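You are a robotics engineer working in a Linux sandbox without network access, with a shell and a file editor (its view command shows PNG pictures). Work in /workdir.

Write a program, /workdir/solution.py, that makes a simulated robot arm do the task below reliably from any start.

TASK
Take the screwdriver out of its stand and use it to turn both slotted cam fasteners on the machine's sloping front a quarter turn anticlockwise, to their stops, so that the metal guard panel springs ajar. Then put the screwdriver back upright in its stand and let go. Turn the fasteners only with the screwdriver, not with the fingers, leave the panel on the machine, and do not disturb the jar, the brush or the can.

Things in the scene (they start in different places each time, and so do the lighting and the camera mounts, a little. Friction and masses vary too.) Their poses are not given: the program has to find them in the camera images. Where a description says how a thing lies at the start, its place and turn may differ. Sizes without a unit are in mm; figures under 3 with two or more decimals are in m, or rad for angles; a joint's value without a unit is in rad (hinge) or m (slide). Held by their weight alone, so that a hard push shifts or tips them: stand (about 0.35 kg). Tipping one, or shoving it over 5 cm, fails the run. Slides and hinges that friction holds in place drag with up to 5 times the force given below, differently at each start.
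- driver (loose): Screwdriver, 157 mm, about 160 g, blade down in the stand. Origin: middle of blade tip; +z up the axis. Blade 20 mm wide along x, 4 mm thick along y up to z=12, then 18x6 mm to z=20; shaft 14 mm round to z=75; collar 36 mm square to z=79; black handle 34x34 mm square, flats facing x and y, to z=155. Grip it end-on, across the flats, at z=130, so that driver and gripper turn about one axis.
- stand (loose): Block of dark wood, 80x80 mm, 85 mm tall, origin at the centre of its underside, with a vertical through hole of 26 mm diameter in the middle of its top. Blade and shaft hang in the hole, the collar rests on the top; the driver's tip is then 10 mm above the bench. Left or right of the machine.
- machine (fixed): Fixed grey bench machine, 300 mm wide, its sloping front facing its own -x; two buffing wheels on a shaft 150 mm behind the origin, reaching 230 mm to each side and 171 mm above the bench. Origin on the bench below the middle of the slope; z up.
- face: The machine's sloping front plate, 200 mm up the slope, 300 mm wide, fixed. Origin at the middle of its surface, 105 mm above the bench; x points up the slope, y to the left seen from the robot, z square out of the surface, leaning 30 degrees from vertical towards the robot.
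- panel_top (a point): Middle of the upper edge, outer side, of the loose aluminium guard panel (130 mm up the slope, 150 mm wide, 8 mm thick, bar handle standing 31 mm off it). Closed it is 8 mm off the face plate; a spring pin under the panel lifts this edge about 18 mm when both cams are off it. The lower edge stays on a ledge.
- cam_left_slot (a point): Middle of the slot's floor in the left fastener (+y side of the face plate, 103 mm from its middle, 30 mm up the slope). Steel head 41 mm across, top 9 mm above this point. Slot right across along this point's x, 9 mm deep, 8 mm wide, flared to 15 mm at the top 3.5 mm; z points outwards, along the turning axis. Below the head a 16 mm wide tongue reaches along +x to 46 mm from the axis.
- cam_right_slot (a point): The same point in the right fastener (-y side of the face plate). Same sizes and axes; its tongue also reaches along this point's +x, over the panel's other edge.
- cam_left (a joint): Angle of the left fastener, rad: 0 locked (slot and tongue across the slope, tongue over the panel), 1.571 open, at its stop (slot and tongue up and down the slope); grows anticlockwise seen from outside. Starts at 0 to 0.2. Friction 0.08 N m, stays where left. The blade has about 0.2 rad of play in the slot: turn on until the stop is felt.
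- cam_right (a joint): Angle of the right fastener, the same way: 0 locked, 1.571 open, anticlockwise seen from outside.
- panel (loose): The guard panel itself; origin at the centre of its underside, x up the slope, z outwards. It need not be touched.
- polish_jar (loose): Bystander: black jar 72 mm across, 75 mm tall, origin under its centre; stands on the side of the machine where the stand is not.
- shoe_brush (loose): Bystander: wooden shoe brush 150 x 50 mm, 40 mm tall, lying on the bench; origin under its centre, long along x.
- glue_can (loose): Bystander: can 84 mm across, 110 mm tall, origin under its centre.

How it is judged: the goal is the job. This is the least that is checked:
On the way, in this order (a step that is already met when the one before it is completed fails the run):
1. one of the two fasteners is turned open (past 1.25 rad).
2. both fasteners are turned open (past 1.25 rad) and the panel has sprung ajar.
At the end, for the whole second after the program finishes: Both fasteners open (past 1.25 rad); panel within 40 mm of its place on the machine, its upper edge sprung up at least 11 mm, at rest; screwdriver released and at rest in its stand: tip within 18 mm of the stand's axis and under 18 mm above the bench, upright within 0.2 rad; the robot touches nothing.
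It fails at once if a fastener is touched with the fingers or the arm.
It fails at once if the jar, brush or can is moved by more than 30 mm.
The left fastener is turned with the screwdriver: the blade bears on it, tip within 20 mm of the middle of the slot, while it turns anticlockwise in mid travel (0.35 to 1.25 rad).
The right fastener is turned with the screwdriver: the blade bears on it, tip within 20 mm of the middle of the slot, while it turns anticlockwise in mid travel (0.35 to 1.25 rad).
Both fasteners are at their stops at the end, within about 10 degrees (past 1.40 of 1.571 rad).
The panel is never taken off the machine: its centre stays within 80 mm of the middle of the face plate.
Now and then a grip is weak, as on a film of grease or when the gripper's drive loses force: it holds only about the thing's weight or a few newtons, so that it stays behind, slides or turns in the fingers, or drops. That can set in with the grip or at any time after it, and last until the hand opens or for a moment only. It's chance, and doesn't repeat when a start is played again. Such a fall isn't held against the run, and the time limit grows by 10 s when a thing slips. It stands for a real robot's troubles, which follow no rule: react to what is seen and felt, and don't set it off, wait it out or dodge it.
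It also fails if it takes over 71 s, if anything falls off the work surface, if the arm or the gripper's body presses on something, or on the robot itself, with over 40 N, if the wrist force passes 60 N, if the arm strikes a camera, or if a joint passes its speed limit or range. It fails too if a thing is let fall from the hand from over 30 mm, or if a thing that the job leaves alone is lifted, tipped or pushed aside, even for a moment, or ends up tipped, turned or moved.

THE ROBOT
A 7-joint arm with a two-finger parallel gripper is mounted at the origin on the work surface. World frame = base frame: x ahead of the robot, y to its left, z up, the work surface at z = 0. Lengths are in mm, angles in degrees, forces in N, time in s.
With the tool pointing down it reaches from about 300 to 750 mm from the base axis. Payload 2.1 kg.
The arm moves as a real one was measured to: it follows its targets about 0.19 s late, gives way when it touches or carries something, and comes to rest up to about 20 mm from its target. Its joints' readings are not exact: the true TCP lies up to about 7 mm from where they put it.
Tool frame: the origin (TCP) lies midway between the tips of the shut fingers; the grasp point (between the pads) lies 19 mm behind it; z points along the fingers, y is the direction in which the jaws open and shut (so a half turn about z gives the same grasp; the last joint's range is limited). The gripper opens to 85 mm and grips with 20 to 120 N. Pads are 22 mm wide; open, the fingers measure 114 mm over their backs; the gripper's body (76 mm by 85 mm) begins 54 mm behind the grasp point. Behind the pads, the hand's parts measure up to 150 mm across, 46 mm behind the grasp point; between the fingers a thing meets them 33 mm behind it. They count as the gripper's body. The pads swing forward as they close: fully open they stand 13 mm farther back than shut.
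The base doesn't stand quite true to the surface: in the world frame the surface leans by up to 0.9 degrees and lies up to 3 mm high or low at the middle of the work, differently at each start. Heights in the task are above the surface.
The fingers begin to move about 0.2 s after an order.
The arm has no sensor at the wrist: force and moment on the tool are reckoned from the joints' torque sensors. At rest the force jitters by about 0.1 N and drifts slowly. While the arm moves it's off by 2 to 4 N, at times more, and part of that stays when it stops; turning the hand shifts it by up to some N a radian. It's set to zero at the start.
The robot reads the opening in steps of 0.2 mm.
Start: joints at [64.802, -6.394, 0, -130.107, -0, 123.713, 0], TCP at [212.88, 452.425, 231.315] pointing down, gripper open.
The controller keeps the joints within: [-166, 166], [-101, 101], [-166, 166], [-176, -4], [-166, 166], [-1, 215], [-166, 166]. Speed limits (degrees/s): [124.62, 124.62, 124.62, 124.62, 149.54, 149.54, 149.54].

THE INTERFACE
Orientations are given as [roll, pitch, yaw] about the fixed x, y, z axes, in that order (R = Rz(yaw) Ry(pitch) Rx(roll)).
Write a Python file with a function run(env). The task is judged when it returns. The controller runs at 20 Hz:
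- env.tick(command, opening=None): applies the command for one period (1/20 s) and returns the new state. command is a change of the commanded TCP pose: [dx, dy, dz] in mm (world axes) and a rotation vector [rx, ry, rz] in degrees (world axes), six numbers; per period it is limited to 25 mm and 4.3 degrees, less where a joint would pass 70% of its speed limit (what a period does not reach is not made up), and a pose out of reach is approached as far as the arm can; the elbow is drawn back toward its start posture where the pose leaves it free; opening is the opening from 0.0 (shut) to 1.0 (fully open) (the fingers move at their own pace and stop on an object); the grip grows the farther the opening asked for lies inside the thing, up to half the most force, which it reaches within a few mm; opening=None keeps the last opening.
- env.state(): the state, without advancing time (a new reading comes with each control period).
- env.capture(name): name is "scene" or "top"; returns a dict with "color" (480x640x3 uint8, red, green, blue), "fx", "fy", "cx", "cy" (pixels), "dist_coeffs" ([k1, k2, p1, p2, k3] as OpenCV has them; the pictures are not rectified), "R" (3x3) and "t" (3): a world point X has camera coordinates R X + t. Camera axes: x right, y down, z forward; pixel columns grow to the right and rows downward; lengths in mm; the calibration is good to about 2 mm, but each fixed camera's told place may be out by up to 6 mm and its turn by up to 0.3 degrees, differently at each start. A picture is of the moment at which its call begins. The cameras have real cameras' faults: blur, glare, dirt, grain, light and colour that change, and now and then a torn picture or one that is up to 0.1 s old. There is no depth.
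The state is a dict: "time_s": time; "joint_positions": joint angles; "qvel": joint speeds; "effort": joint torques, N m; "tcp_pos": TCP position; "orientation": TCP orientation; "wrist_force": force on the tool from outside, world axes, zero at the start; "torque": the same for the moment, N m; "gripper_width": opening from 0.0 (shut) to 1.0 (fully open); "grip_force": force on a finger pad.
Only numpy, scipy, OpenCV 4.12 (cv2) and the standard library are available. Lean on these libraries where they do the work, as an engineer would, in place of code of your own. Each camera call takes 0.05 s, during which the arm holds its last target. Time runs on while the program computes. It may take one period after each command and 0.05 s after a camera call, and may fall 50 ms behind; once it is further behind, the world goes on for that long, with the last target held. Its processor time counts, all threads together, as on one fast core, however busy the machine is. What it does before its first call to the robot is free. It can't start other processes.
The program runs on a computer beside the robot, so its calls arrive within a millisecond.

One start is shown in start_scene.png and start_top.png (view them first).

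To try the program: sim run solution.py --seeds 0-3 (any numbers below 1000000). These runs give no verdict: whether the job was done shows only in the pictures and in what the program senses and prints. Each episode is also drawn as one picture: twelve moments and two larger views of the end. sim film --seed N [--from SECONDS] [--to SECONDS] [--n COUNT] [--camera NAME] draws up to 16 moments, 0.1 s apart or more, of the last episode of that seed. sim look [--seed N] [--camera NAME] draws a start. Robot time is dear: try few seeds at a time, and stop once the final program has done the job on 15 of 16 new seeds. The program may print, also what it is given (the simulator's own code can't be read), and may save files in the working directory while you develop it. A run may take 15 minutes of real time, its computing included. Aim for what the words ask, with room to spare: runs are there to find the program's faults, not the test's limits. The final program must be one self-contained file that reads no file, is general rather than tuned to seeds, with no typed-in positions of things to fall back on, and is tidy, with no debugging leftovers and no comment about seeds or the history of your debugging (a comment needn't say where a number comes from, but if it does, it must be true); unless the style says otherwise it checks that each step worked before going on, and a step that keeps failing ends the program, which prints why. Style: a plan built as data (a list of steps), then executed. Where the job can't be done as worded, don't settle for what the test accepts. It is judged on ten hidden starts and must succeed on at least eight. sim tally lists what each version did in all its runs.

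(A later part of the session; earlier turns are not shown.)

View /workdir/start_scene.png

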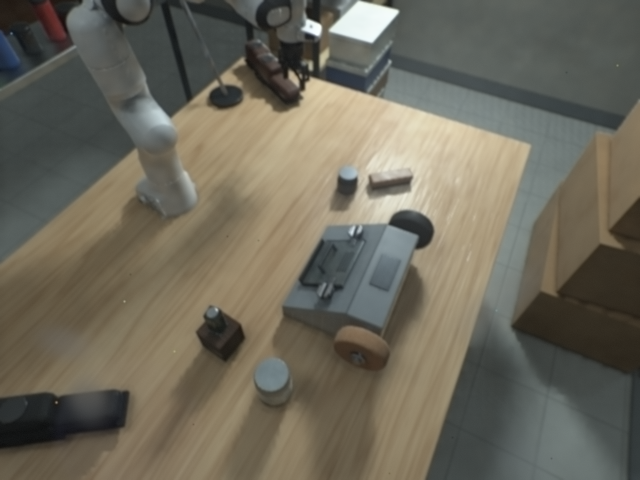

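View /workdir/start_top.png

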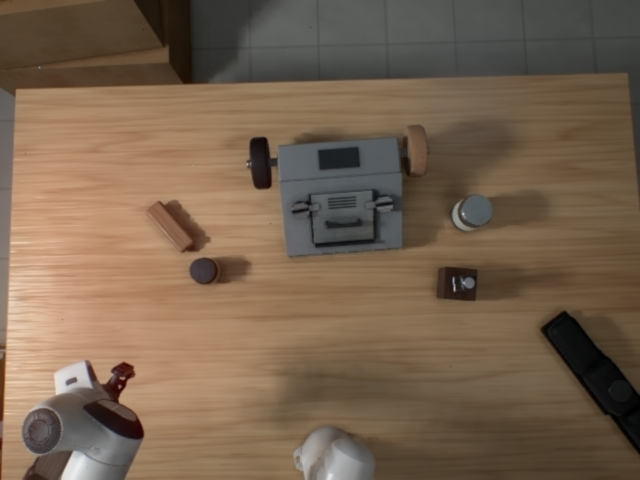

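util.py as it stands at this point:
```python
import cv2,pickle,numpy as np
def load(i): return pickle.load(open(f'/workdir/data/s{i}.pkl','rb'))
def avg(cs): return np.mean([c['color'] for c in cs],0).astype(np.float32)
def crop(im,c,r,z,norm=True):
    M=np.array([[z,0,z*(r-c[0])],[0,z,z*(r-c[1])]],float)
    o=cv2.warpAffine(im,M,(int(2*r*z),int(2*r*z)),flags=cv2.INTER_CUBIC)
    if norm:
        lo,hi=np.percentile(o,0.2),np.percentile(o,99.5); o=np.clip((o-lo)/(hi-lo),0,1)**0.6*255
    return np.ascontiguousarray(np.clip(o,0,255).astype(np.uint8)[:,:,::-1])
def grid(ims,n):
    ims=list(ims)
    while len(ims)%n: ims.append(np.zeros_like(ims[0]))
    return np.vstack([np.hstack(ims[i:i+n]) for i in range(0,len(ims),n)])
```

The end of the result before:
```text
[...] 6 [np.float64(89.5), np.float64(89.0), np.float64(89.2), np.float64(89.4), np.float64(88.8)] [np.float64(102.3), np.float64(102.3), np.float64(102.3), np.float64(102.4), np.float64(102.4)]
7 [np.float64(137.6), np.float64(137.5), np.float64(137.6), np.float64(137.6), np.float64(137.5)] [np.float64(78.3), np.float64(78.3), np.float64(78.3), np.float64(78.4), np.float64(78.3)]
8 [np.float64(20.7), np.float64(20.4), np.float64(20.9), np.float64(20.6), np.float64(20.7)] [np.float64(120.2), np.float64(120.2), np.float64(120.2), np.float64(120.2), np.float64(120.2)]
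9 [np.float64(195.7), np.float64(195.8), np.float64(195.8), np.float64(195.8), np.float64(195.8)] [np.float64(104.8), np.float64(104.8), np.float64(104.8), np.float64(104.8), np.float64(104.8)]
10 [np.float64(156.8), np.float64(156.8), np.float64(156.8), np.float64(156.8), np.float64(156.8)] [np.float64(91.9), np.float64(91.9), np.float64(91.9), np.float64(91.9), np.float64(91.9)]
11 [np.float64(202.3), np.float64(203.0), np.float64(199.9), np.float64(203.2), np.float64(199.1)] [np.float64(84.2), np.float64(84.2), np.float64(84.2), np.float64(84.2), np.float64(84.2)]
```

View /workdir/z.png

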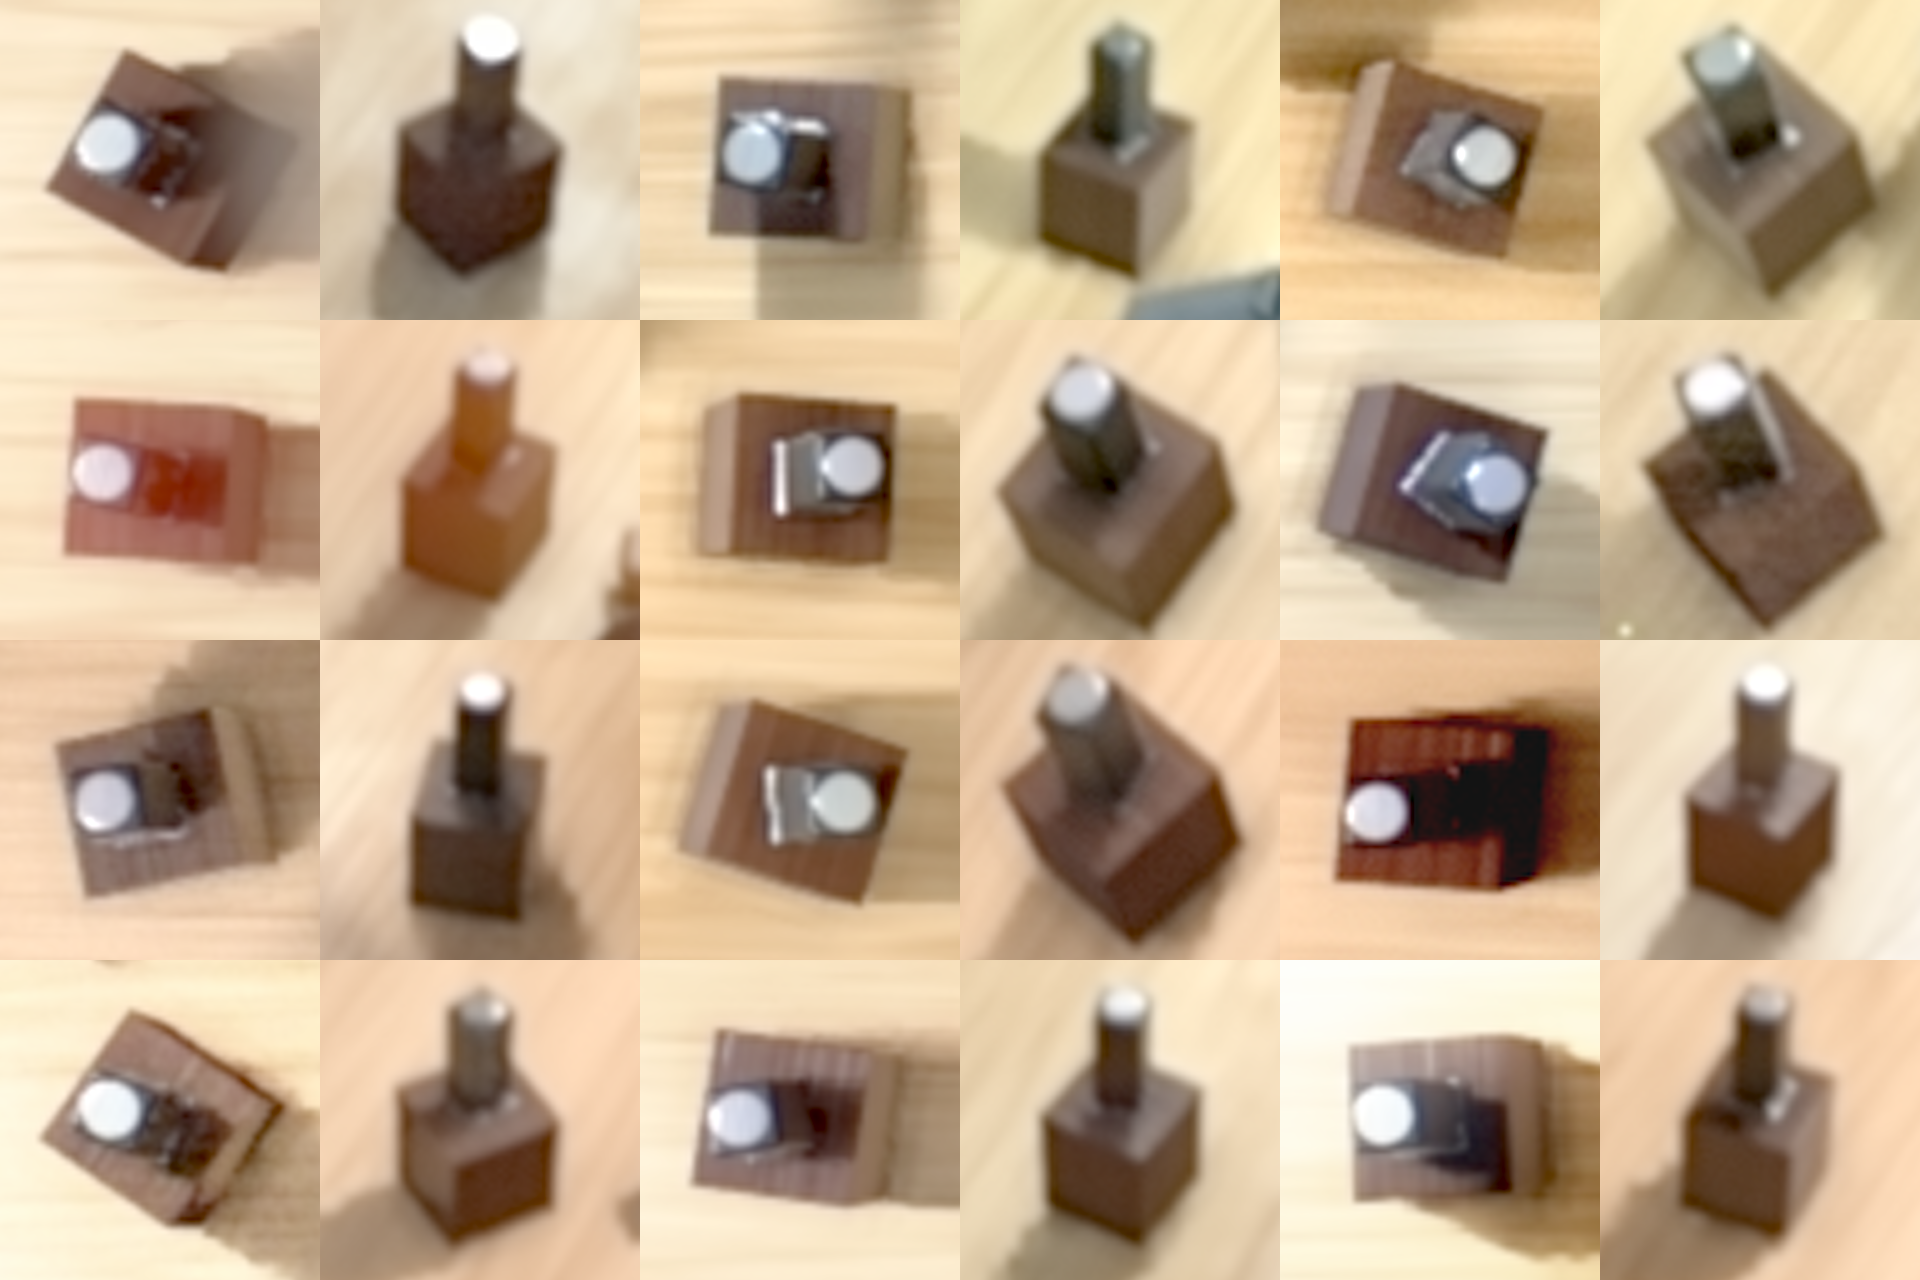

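```bash
cd /workdir; cat > vis.py <<'E'
import numpy as np, cv2
from scipy.optimize import least_squares
from scipy.spatial.transform import Rotation as Rot
from scipy import ndimage
cv2.setNumThreads(1)
X,Y,Z=np.eye(3)
def rot(axis,deg): return Rot.from_rotvec(np.asarray(axis,float)*deg,degrees=True).as_matrix()
FACE_R=rot(Y,-30); FACE_O=np.array([0,0,105.])
def face(p): return np.asarray(p,float)@FACE_R.T+FACE_O

class View:
    def __init__(s,shots):
        c=shots[0]
        s.K=np.array([[c['fx'],0,c['cx']],[0,c['fy'],c['cy']],[0,0,1]])
        R,t=np.asarray(c['R']),np.asarray(c['t'])
        s.M,s.m,s.eye=s.K@R,s.K@t,-R.T@t
        st=np.sort(np.array([k['color'] for k in shots]),0) if 0 else np.array([k['color'] for k in shots],np.float32)
        im=st.mean(0)
        if np.any(c['dist_coeffs']): im=cv2.undistort(im,s.K,np.asarray(c['dist_coeffs']))
        s.rgb=im
        s.log=np.log(im+0.15*im.mean()+1).astype(np.float32)
        s.shift=np.zeros(2)
    def project(s,P):
        h=P@s.M.T+s.m
        return h[...,:2]/h[...,2:]+s.shift
    def ray_at(s,uv,z):
        d=np.linalg.solve(s.M,np.r_[uv-s.shift,1]); return s.eye+d*(z-s.eye[2])/d[2]
def sample(im,uv):
    uv=uv.astype(np.float32)
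    return cv2.remap(im,uv,None,cv2.INTER_LINEAR,borderMode=cv2.BORDER_REPLICATE)
def orient_field(v,blur):
    g=cv2.GaussianBlur(v.log,(0,0),0.8)
    gx,gy=cv2.Sobel(g,-1,1,0,scale=1/8),cv2.Sobel(g,-1,0,1,scale=1/8)
    a,b,m=[cv2.transform(k,np.ones((1,3))) for k in (gx*gx-gy*gy,2*gx*gy,gx*gx+gy*gy)]
    w=1/(m+0.05**2)
    return cv2.GaussianBlur(np.dstack([a*w,b*w]),(0,0),blur)
def segs(lines,step):
    P,T=[],[]
    for a,b in lines:
        a,b=np.asarray(a,float),np.asarray(b,float); L=np.linalg.norm(b-a); n=max(1,int(L/step))
        for f in (np.arange(n)+.5)/n: P.append(a+f*(b-a)); T.append((b-a)/L)
    return np.array(P),np.array(T)
def loop(pts): return list(zip(pts,np.roll(pts,-1,0)))
def rect(x0,x1,y0,y1,z): return np.array([[x0,y0,z],[x1,y0,z],[x1,y1,z],[x0,y1,z]],float)
def circle(r,z,c=(0,0),n=16):
    a=np.arange(n)*2*np.pi/n; return np.c_[c[0]+r*np.cos(a),c[1]+r*np.sin(a),np.full(n,z)]
def grid_search(v,field,model,xs,ys,yaws):
    P,T=model; G=np.stack(np.meshgrid(xs,ys,[0.],indexing='ij'),-1).reshape(-1,3)
    hG=(G@v.M.T+v.m).astype(np.float32); mid=G.mean(0); best=(-9,None)
    for yaw in yaws:
        R=rot(Z,yaw); Q=P@R.T
        d=v.project(mid+Q+T@R.T)-v.project(mid+Q); an=2*np.arctan2(d[:,1],d[:,0])
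        h=hG[:,None]+(Q@v.M.T).astype(np.float32)
        sc=sample(field,h[...,:2]/h[...,2:]).reshape(len(G),-1)@(-np.c_[np.cos(an),np.sin(an)].ravel().astype(np.float32))/len(P)
        i=sc.argmax()
        if sc[i]>best[0]: best=(sc[i],np.r_[G[i,:2],yaw])
    return best
def find_edges(v,P,T,reach):
    uv=v.project(P); d=v.project(P+T)-uv; d/=np.linalg.norm(d,axis=1,keepdims=True); n=np.c_[-d[:,1],d[:,0]]
    s=np.arange(-reach-1,reach+1.01,0.25)
    pr=sum(sample(v.rgb,(uv+k*d)[:,None]+s[None,:,None]*n[:,None]) for k in (-1,0,1))/3
    g=np.linalg.norm(ndimage.gaussian_filter1d(pr,2.5,axis=1,order=1),axis=2)*4/(pr.mean((1,2))[:,None]+5)
    i=np.argmax((g*np.exp(-0.5*(s/(1.2*reach))**2))[:,4:-4],1)+4; r=np.arange(len(P))
    for _ in range(3): i=np.clip(i+(g[r,i+1]>g[r,i])*1-(g[r,i-1]>g[r,i]),2,len(s)-3)
    a,b,c=g[r,i-1],g[r,i],g[r,i+1]
    off=s[i]+0.25*np.clip(0.5*(a-c)/np.minimum(a-2*b+c,-1e-9),-1,1)
    w=b*b/(b*b+0.06**2)*((b>=a)&(b>=c))
    return uv+off[:,None]*n,n,np.sqrt(w)
def place(p,P): return P@rot(Z,p[2]).T+np.r_[p[:2],0]
def refine(v,model,p,reaches=(3,2,1.5)):
    P,T=model
    for reach in reaches:
        uv,n,w=find_edges(v,place(p,P),T@rot(Z,p[2]).T,reach)
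        f=lambda q:w*((v.project(place(q,P))-uv)*n).sum(1)
        p=least_squares(f,p,loss='cauchy',f_scale=0.4,max_nfev=8).x
    r=((v.project(place(p,P))-uv)*n).sum(1)
    return p,np.mean(w*w*(abs(r)<0.7))
def machine_lines(v=None):
    L=loop(face(rect(-100,100,-150,150,0)))+loop(face(rect(-65,65,-75,75,8)))
    L+=loop(rect(86.6,200,-150,150,155))[:3]
    return L
def find_machine(v):
    m=segs(machine_lines(),25)
    s,p=grid_search(v,orient_field(v,2.5),m,np.arange(400,800,10.),np.arange(-300,301,10.),np.arange(-40,41,5))
    s,p=grid_search(v,orient_field(v,1),m,p[0]+np.arange(-12,13,3.),p[1]+np.arange(-12,13,3.),p[2]+np.arange(-4,5,1))
    return refine(v,segs(machine_lines(),8),p)
E
cat > t1.py <<'E'
from util import *; from vis import *; import time
R=[];S=[]
for i in range(12):
    d=load(i); t=time.time(); v=View(d['top']); p,q=find_machine(v); t=time.time()-t
    w=View(d['scene']); m=segs(machine_lines(),25)
    s,p2=grid_search(w,orient_field(w,1),m,p[0]+np.arange(-24,25,3.),p[1]+np.arange(-24,25,3.),[p[2]])
    p2,q2=refine(w,segs(machine_lines(),8),p2)
    print(i,p.round(1),round(q,2),(p2-p).round(1),round(q2,2),round(t,2))
    a,b=np.meshgrid(np.arange(130,-130,-.25),np.arange(170,-170,-.25),indexing='ij')
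    o=[]
    for vv,pp in ((v,p),(w,p2)):
        im=sample(vv.rgb,vv.project(place(pp,face(np.dstack([a,b,0*a+8])))));o.append(im/im[200:800,200:1100].mean()*110)
    R.append(o[0]);S.append(o[1])
cv2.imwrite('z.png',np.clip(np.vstack([np.mean(R,0),np.mean(S,0)]),0,255)[:,:,::-1])
E
python3 t1.py
```

View /workdir/z.png

```text
0 [596.1 -44.8 -11.5] 0.58 [-2.3  1.8  0.3] 0.48 0.18
1 [586.9 102.5  10.2] 0.62 [  9.5 -14.2  -1. ] 0.44 0.17
2 [587.9 -32.7  -9.6] 0.6 [-0.9  4.   0.3] 0.46 0.17
3 [523.2 -15.1   1.9] 0.53 [ 1.1  2.7 -0. ] 0.51 0.17
4 [577.1  57.1  -8.8] 0.5 [-5.7 -1.5 -1.2] 0.57 0.13
5 [559.9   8.3  -5.8] 0.49 [-0.  -5.8  0.6] 0.48 0.14
6 [586.4  40.2  -2.9] 0.67 [ 2.3  3.6 -0.3] 0.65 0.17
7 [610.3   2.3  -6.5] 0.54 [-4.7  4.1 -0.3] 0.59 0.2
8 [563.5  70.4   6.3] 0.54 [11.8 -0.2 -0.2] 0.44 0.19
9 [573.2 -70.9   6.8] 0.51 [-10.1   1.6  -1.6] 0.46 0.15
10 [579.4 -68.7  -8.2] 0.49 [10.8  4.9 -0.4] 0.45 0.19
11 [540.5 -41.7 -10.7] 0.44 [10.6 -4.1 -0.3] 0.39 0.13
[ WARN:0@7.261] global loadsave.cpp:1063 imwrite_ Unsupported depth image for selected encoder is fallbacked to CV_8U.
```

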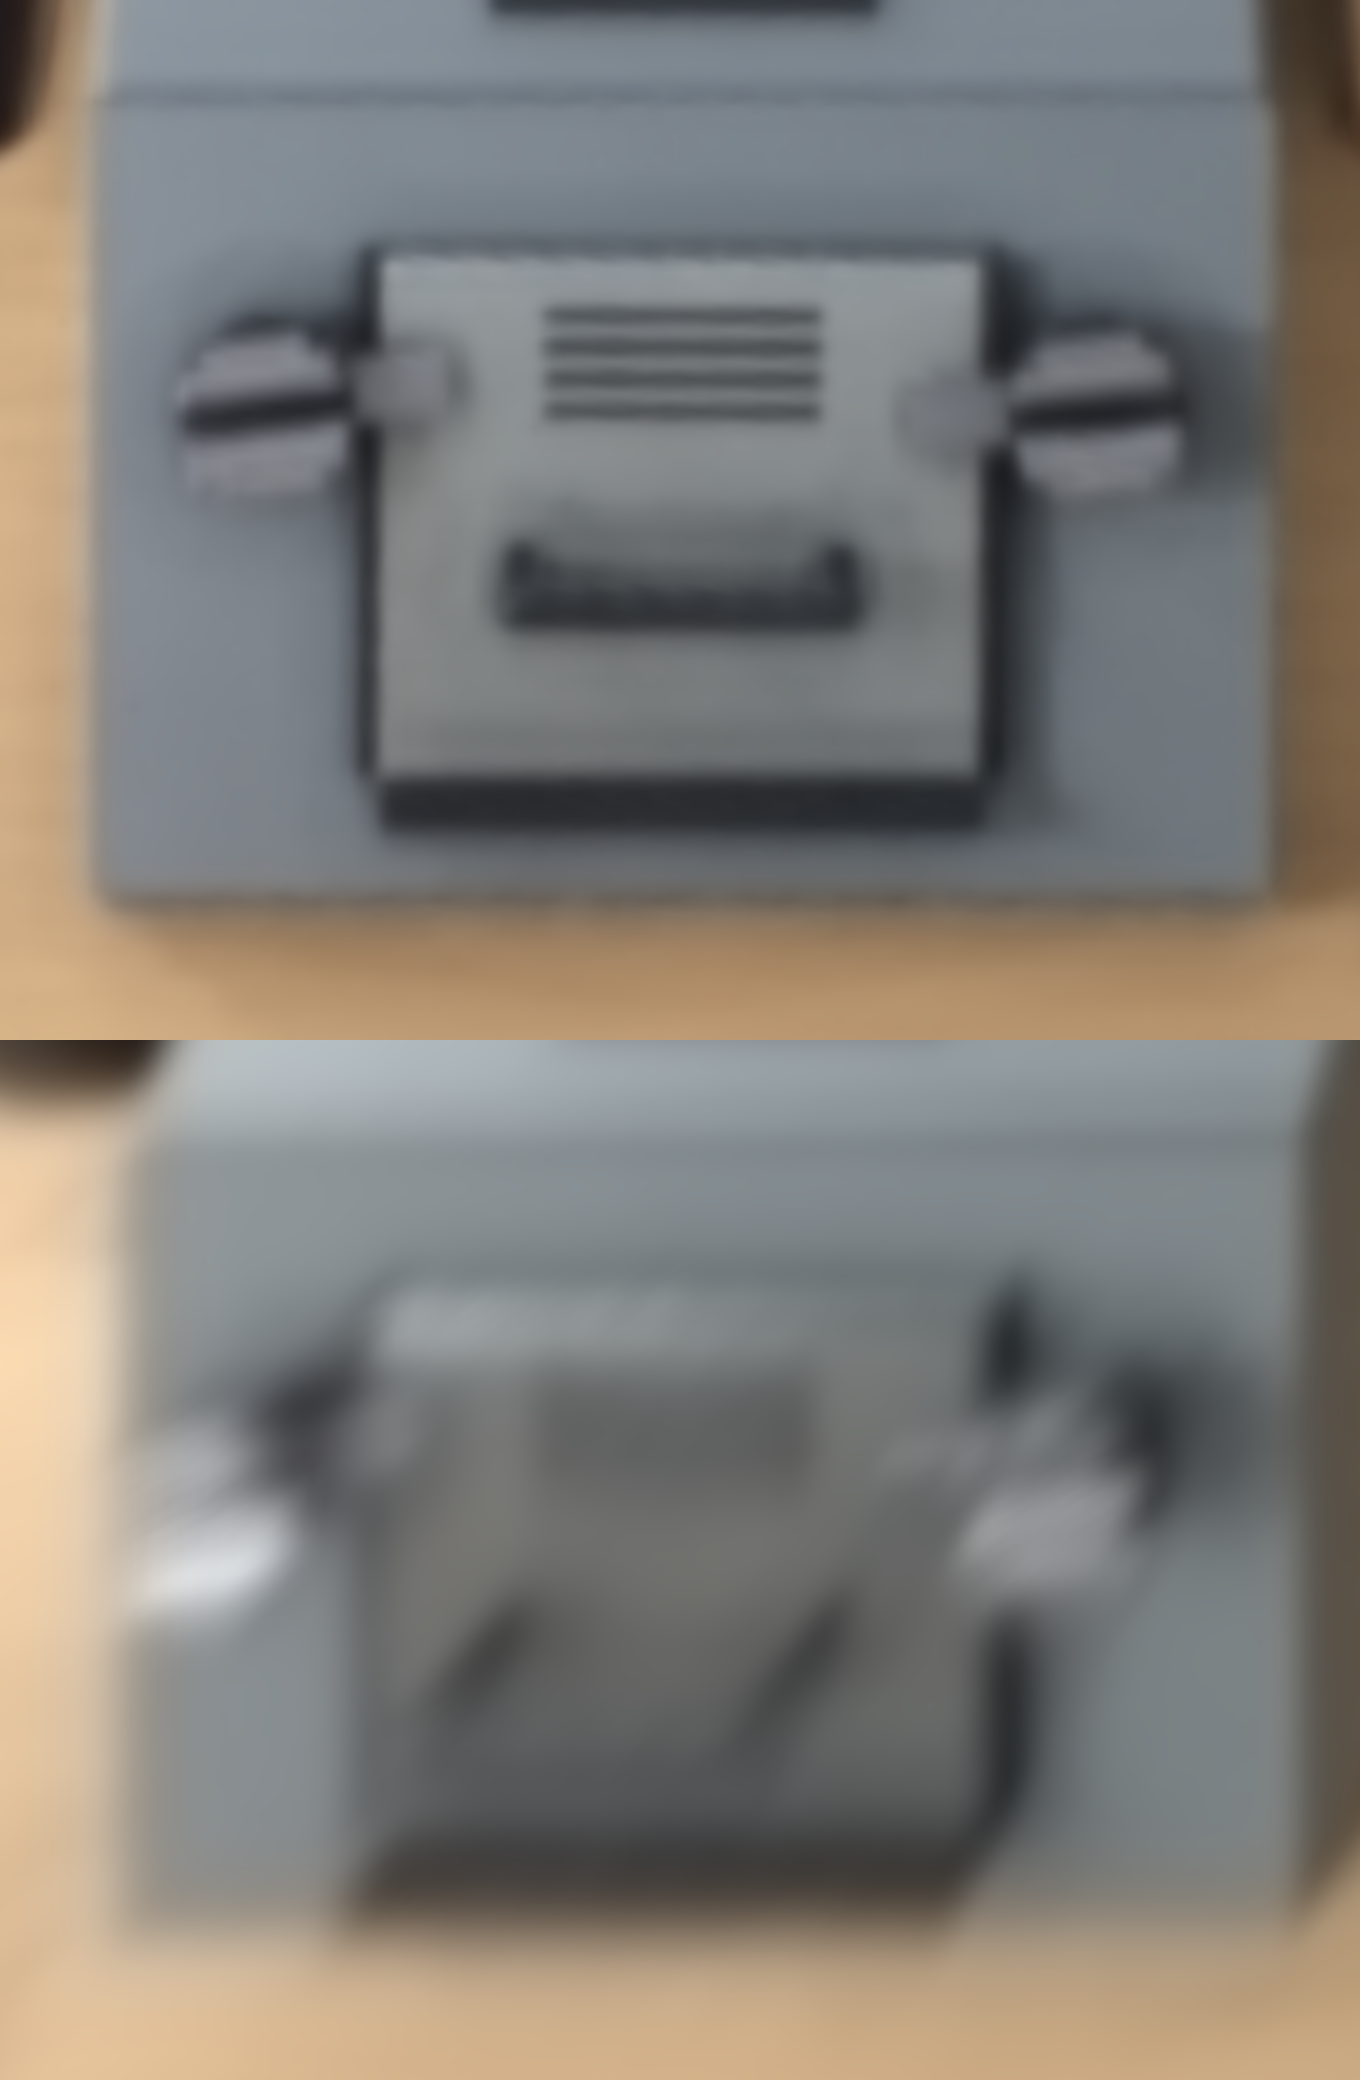

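```bash
cd /workdir; cat > t2.py <<'E'
from util import *; from vis import *; import time
from scipy.sparse import lil_matrix
V=[];Ps=[]
for i in range(12):
    d=load(i); v=View(d['top']); p,q=find_machine(v)
    w=View(d['scene']); m=segs(machine_lines(),25)
    s,p2=grid_search(w,orient_field(w,1),m,p[0]+np.arange(-24,25,3.),p[1]+np.arange(-24,25,3.),[p[2]])
    p2,q2=refine(w,segs(machine_lines(),8),p2)
    V.append((v,w));Ps.append((p,p2))
def mean_im(k,P):
    o=[]
    for vv,pp in zip(V,Ps):
        im=sample(vv[k].rgb,vv[k].project(place(pp[k],P)));o.append(im/im.mean()*110)
    return np.clip(np.mean(o,0),0,255).astype(np.uint8)[:,:,::-1]
a,b=np.meshgrid(np.arange(260,60,-.5),np.arange(250,-250,-.5),indexing='ij')
A=np.hstack([mean_im(k,np.dstack([a,b,0*a+155])) for k in (0,1)])
a,b=np.meshgrid(np.arange(200,0,-.5),np.arange(-200,300,.5),indexing='ij')
B=mean_im(1,np.dstack([b,0*a-150,a]))
a,b=np.meshgrid(np.arange(70,-10,-.2),np.arange(40,-40,-.2),indexing='ij')
C=np.vstack([np.hstack([mean_im(k,face(np.dstack([a,b+y,0*a+z]))) for z in (16,19,22,25,28)]) for k in (0,1) for y in (103,-103)])
C[200::400]=255;C[:,200::400]=255
cv2.imwrite('z.png',np.vstack([A,np.hstack([B,B*0])]));cv2.imwrite('z2.png',C)
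E
python3 t2.py
```

View /workdir/z.png

View /workdir/z2.png

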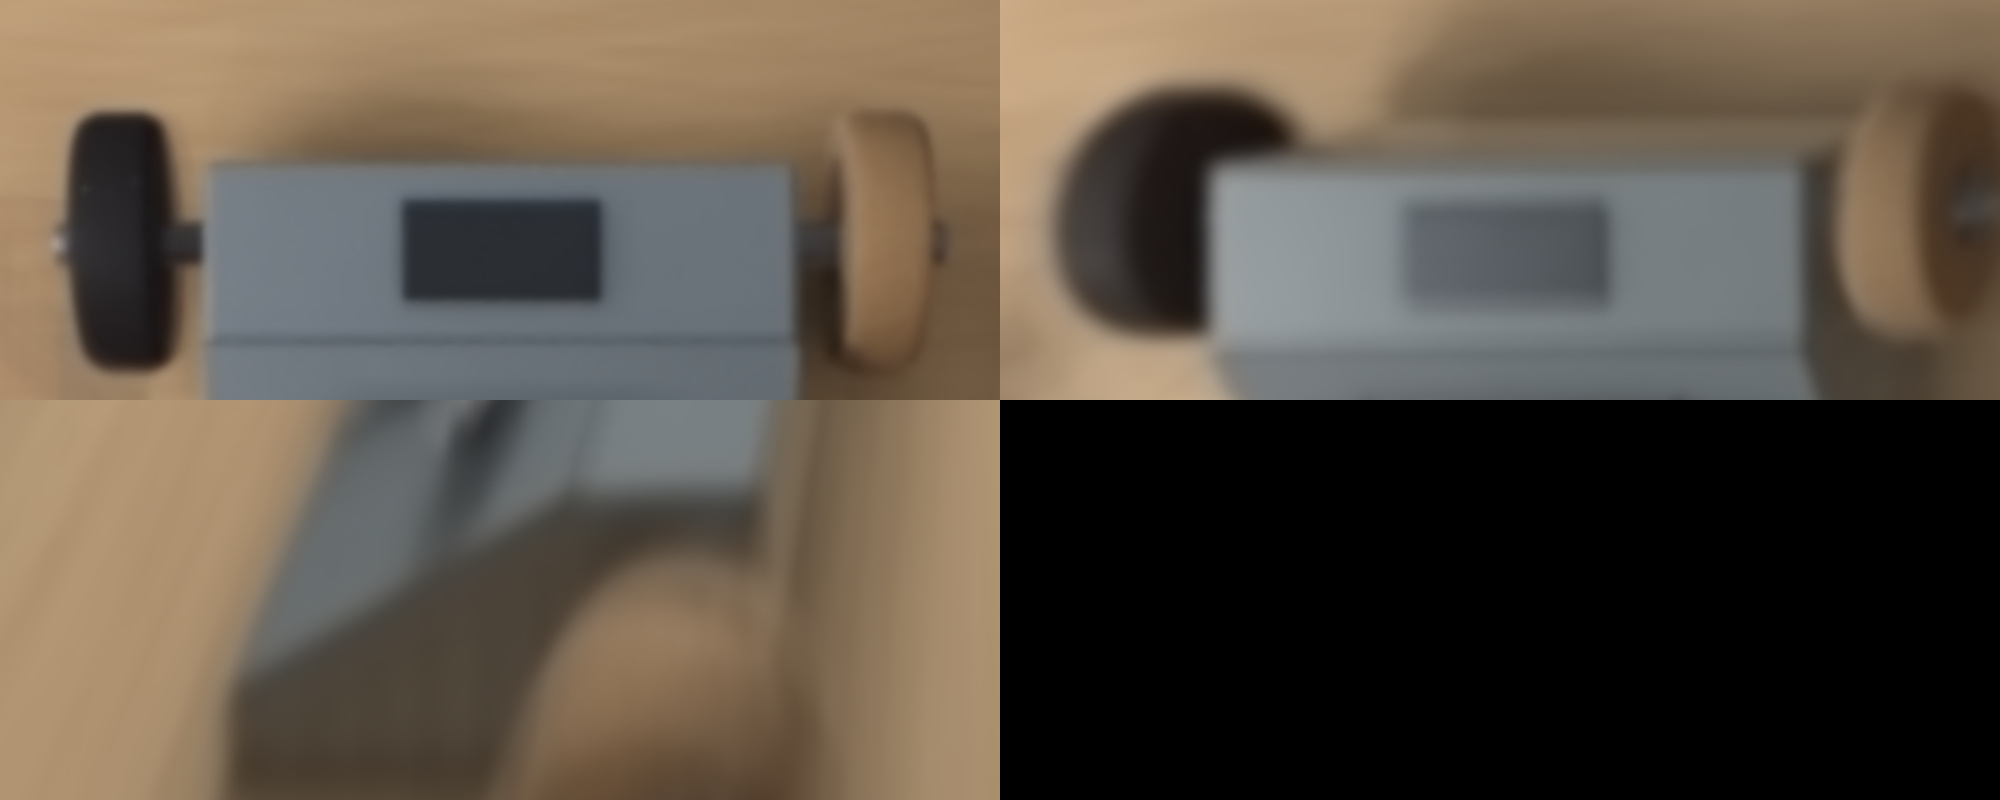

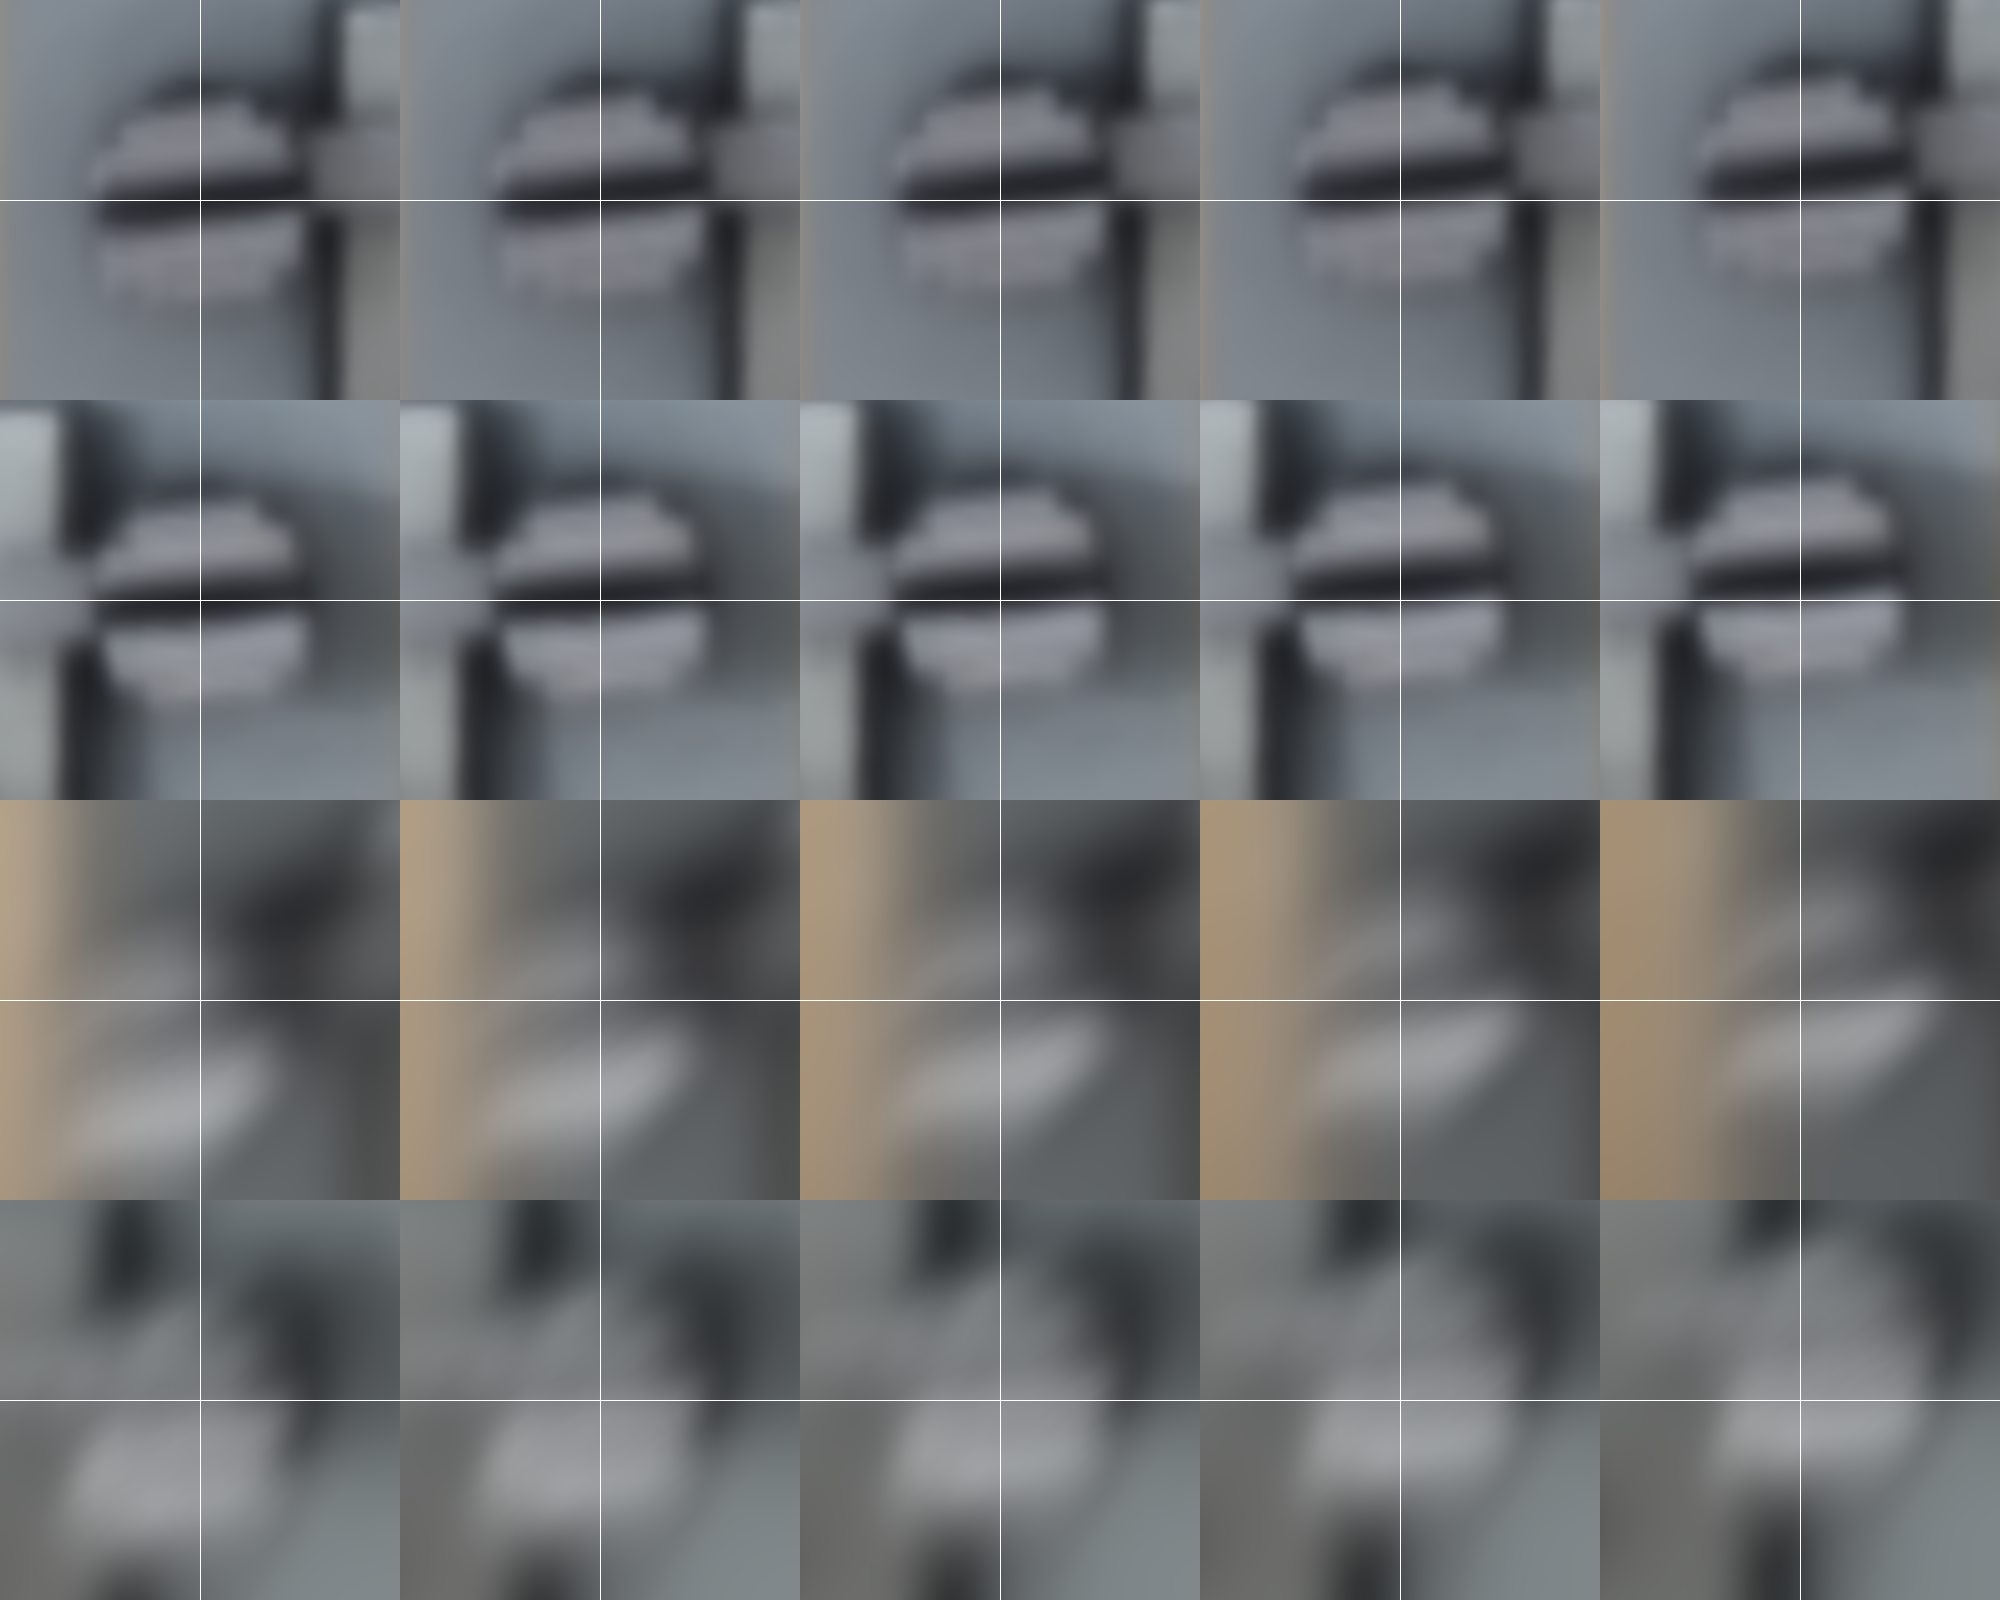

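```bash
cd /workdir; cat > t3.py <<'E'
from util import *; from vis import *; import vis,sys
gam=float(sys.argv[1])
def ml(v=None):
    L=loop(face(rect(-100,100,-150,150,0)))+loop(face(rect(-65,65,-75,75,8)))
    L+=loop(rect(86.6,180,-150,150,155))[:3]+loop(rect(110,160,-50,50,156))
    return L
vis.machine_lines=ml
names='fR fTop fL fBot pR pTop pL pBot tR tBack tL lR lBack lL lFront'.split()
res=[[],[]];V=[];Ps=[]
for i in range(12):
    d=load(i); v=View(d['top']); w=View(d['scene'])
    for u in (v,w): u.rgb=(u.rgb/u.rgb.mean())**gam*100
    p,q=find_machine(v)
    m=segs(ml(),25)
    s,p2=grid_search(w,orient_field(w,1),m,p[0]+np.arange(-24,25,3.),p[1]+np.arange(-24,25,3.),[p[2]])
    p2,q2=refine(w,segs(ml(),8),p2)
    print(i,p.round(1),round(q,2),(p2-p).round(1),round(q2,2))
    for k,(u,pp) in enumerate(((v,p),(w,p2))):
        r=[]
        for l in ml():
            P,T=segs([l],8); P=place(pp,P);T=T@rot(Z,pp[2]).T
            uv,n,ww=find_edges(u,P,T,2); r.append((np.median(((uv-u.project(P))*n).sum(1)),np.mean(ww)))
        res[k].append(r)
res=np.array(res)
for j,n in enumerate(names): print(n,*['| %5.2f sd %.2f w %.2f'%(res[k,:,j,0].mean(),res[k,:,j,0].std(),res[k,:,j,1].mean()) for k in (0,1)])
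E
python3 t3.py 1; python3 t3.py 2.2
```

```text
0 [595.6 -44.7 -11.7] 0.65 [-9.3  0.9  0.4] 0.68
1 [586.5 102.5  10.2] 0.63 [ 10.  -14.4  -1. ] 0.6
2 [587.7 -32.8  -9.6] 0.7 [-7.1  3.3 -0.1] 0.62
3 [518.3 -15.2   1.8] 0.71 [ 1.9  1.  -0.9] 0.44
4 [576.7  56.8  -9.8] 0.55 [-4.7 -1.3 -0.1] 0.66
5 [559.7   8.4  -5.4] 0.6 [ 2.7 -5.4  0. ] 0.59
6 [586.4  40.1  -2.9] 0.7 [ 2.7  3.5 -0.3] 0.62
7 [609.9   2.3  -6.7] 0.68 [-4.5  4.  -0.1] 0.59
8 [563.8  70.2   6.5] 0.7 [10.2 -0.3 -0.4] 0.48
9 [572.8 -70.8   6.4] 0.61 [-8.7  1.7 -1. ] 0.63
10 [579.  -68.8  -8.3] 0.57 [ 5.6  4.3 -0.3] 0.67
11 [540.4 -41.9 -10.7] 0.55 [ 4.9 -5.6 -1.1] 0.54
fR | -0.54 sd 0.28 w 0.93 | -0.16 sd 0.14 w 0.93
fTop |  0.13 sd 0.28 w 0.88 |  0.51 sd 1.07 w 0.90
fL | -0.57 sd 0.26 w 0.88 | -0.04 sd 0.45 w 0.90
fBot |  0.20 sd 0.64 w 0.93 | -0.42 sd 0.49 w 0.95
pR | -0.05 sd 0.14 w 0.98 |  0.12 sd 0.22 w 0.93
pTop | -0.08 sd 0.42 w 0.98 | -0.10 sd 0.50 w 0.95
pL |  0.06 sd 0.14 w 0.98 |  1.36 sd 0.58 w 0.92
pBot | -0.53 sd 0.28 w 0.99 |  0.21 sd 0.30 w 0.96
tR | -1.39 sd 0.41 w 0.97 | -0.34 sd 0.60 w 0.98
tBack | -0.59 sd 0.53 w 0.93 | -0.43 sd 0.66 w 0.93
tL | -0.35 sd 0.67 w 0.91 | -0.73 sd 0.40 w 0.98
lR |  0.06 sd 0.15 w 0.99 |  0.93 sd 0.66 w 0.97
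lBack |  0.07 sd 0.30 w 0.99 |  0.57 sd 0.86 w 0.94
lL | -0.41 sd 0.36 w 0.99 | -0.29 sd 0.58 w 0.86
lFront |  0.06 sd 0.15 w 0.99 |  0.15 sd 0.80 w 0.92
0 [595.2 -44.4 -11.8] 0.64 [-9.3  1.1  0.7] 0.77
1 [586.6 102.3  10.2] 0.7 [  9.9 -12.9  -0.7] 0.63
2 [587.8 -32.6  -9.7] 0.67 [-7.6  3.7  0.2] 0.65
3 [518.4 -15.3   1.7] 0.71 [ 2.2  1.9 -0.7] 0.44
4 [576.2  57.3 -10.3] 0.54 [-4.6 -1.   0.6] 0.68
5 [559.5   8.1  -5.5] 0.65 [ 2.5 -4.2  0.3] 0.63
6 [586.3  39.9  -2.9] 0.74 [ 2.3  4.4 -0.1] 0.72
7 [609.6   2.5  -6.8] 0.6 [-4.1  5.   0.1] 0.63
8 [563.8  69.9   6.6] 0.47 [ 9.3  0.8 -0.4] 0.5
9 [572.9 -71.1   6.4] 0.7 [-9.1  2.9 -0.6] 0.67
10 [579.  -68.9  -8.3] 0.55 [ 5.1  5.  -0.1] 0.73
11 [540.5 -42.2 -10.7] 0.63 [ 4.5 -4.3 -0.8] 0.53
fR | -0.63 sd 0.38 w 0.98 | -0.13 sd 0.14 w 0.98
fTop |  0.15 sd 0.27 w 0.96 |  0.65 sd 1.13 w 0.97
fL | -0.47 sd 0.28 w 0.97 | -0.14 sd 0.43 w 0.97
fBot |  0.43 sd 0.69 w 0.98 | -0.07 sd 0.44 w 0.98
pR | -0.33 sd 0.23 w 1.00 |  0.02 sd 0.24 w 0.97
pTop | -0.10 sd 0.40 w 1.00 | -0.02 sd 0.52 w 0.99
pL | -0.07 sd 0.16 w 0.99 |  1.24 sd 0.66 w 0.98
pBot | -0.87 sd 0.28 w 1.00 | -0.15 sd 0.33 w 0.99
tR | -1.70 sd 0.43 w 1.00 | -0.26 sd 0.59 w 0.99
tBack | -0.59 sd 0.59 w 0.98 | -0.48 sd 0.68 w 0.98
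tL | -0.38 sd 0.67 w 0.96 | -1.57 sd 0.28 w 1.00
lR |  0.19 sd 0.34 w 1.00 |  1.45 sd 0.59 w 0.99
lBack |  0.34 sd 0.41 w 1.00 |  0.87 sd 0.79 w 0.98
lL | -0.10 sd 0.36 w 1.00 | -0.42 sd 0.56 w 0.94
lFront |  0.27 sd 0.28 w 1.00 |  0.21 sd 0.77 w 0.98
```

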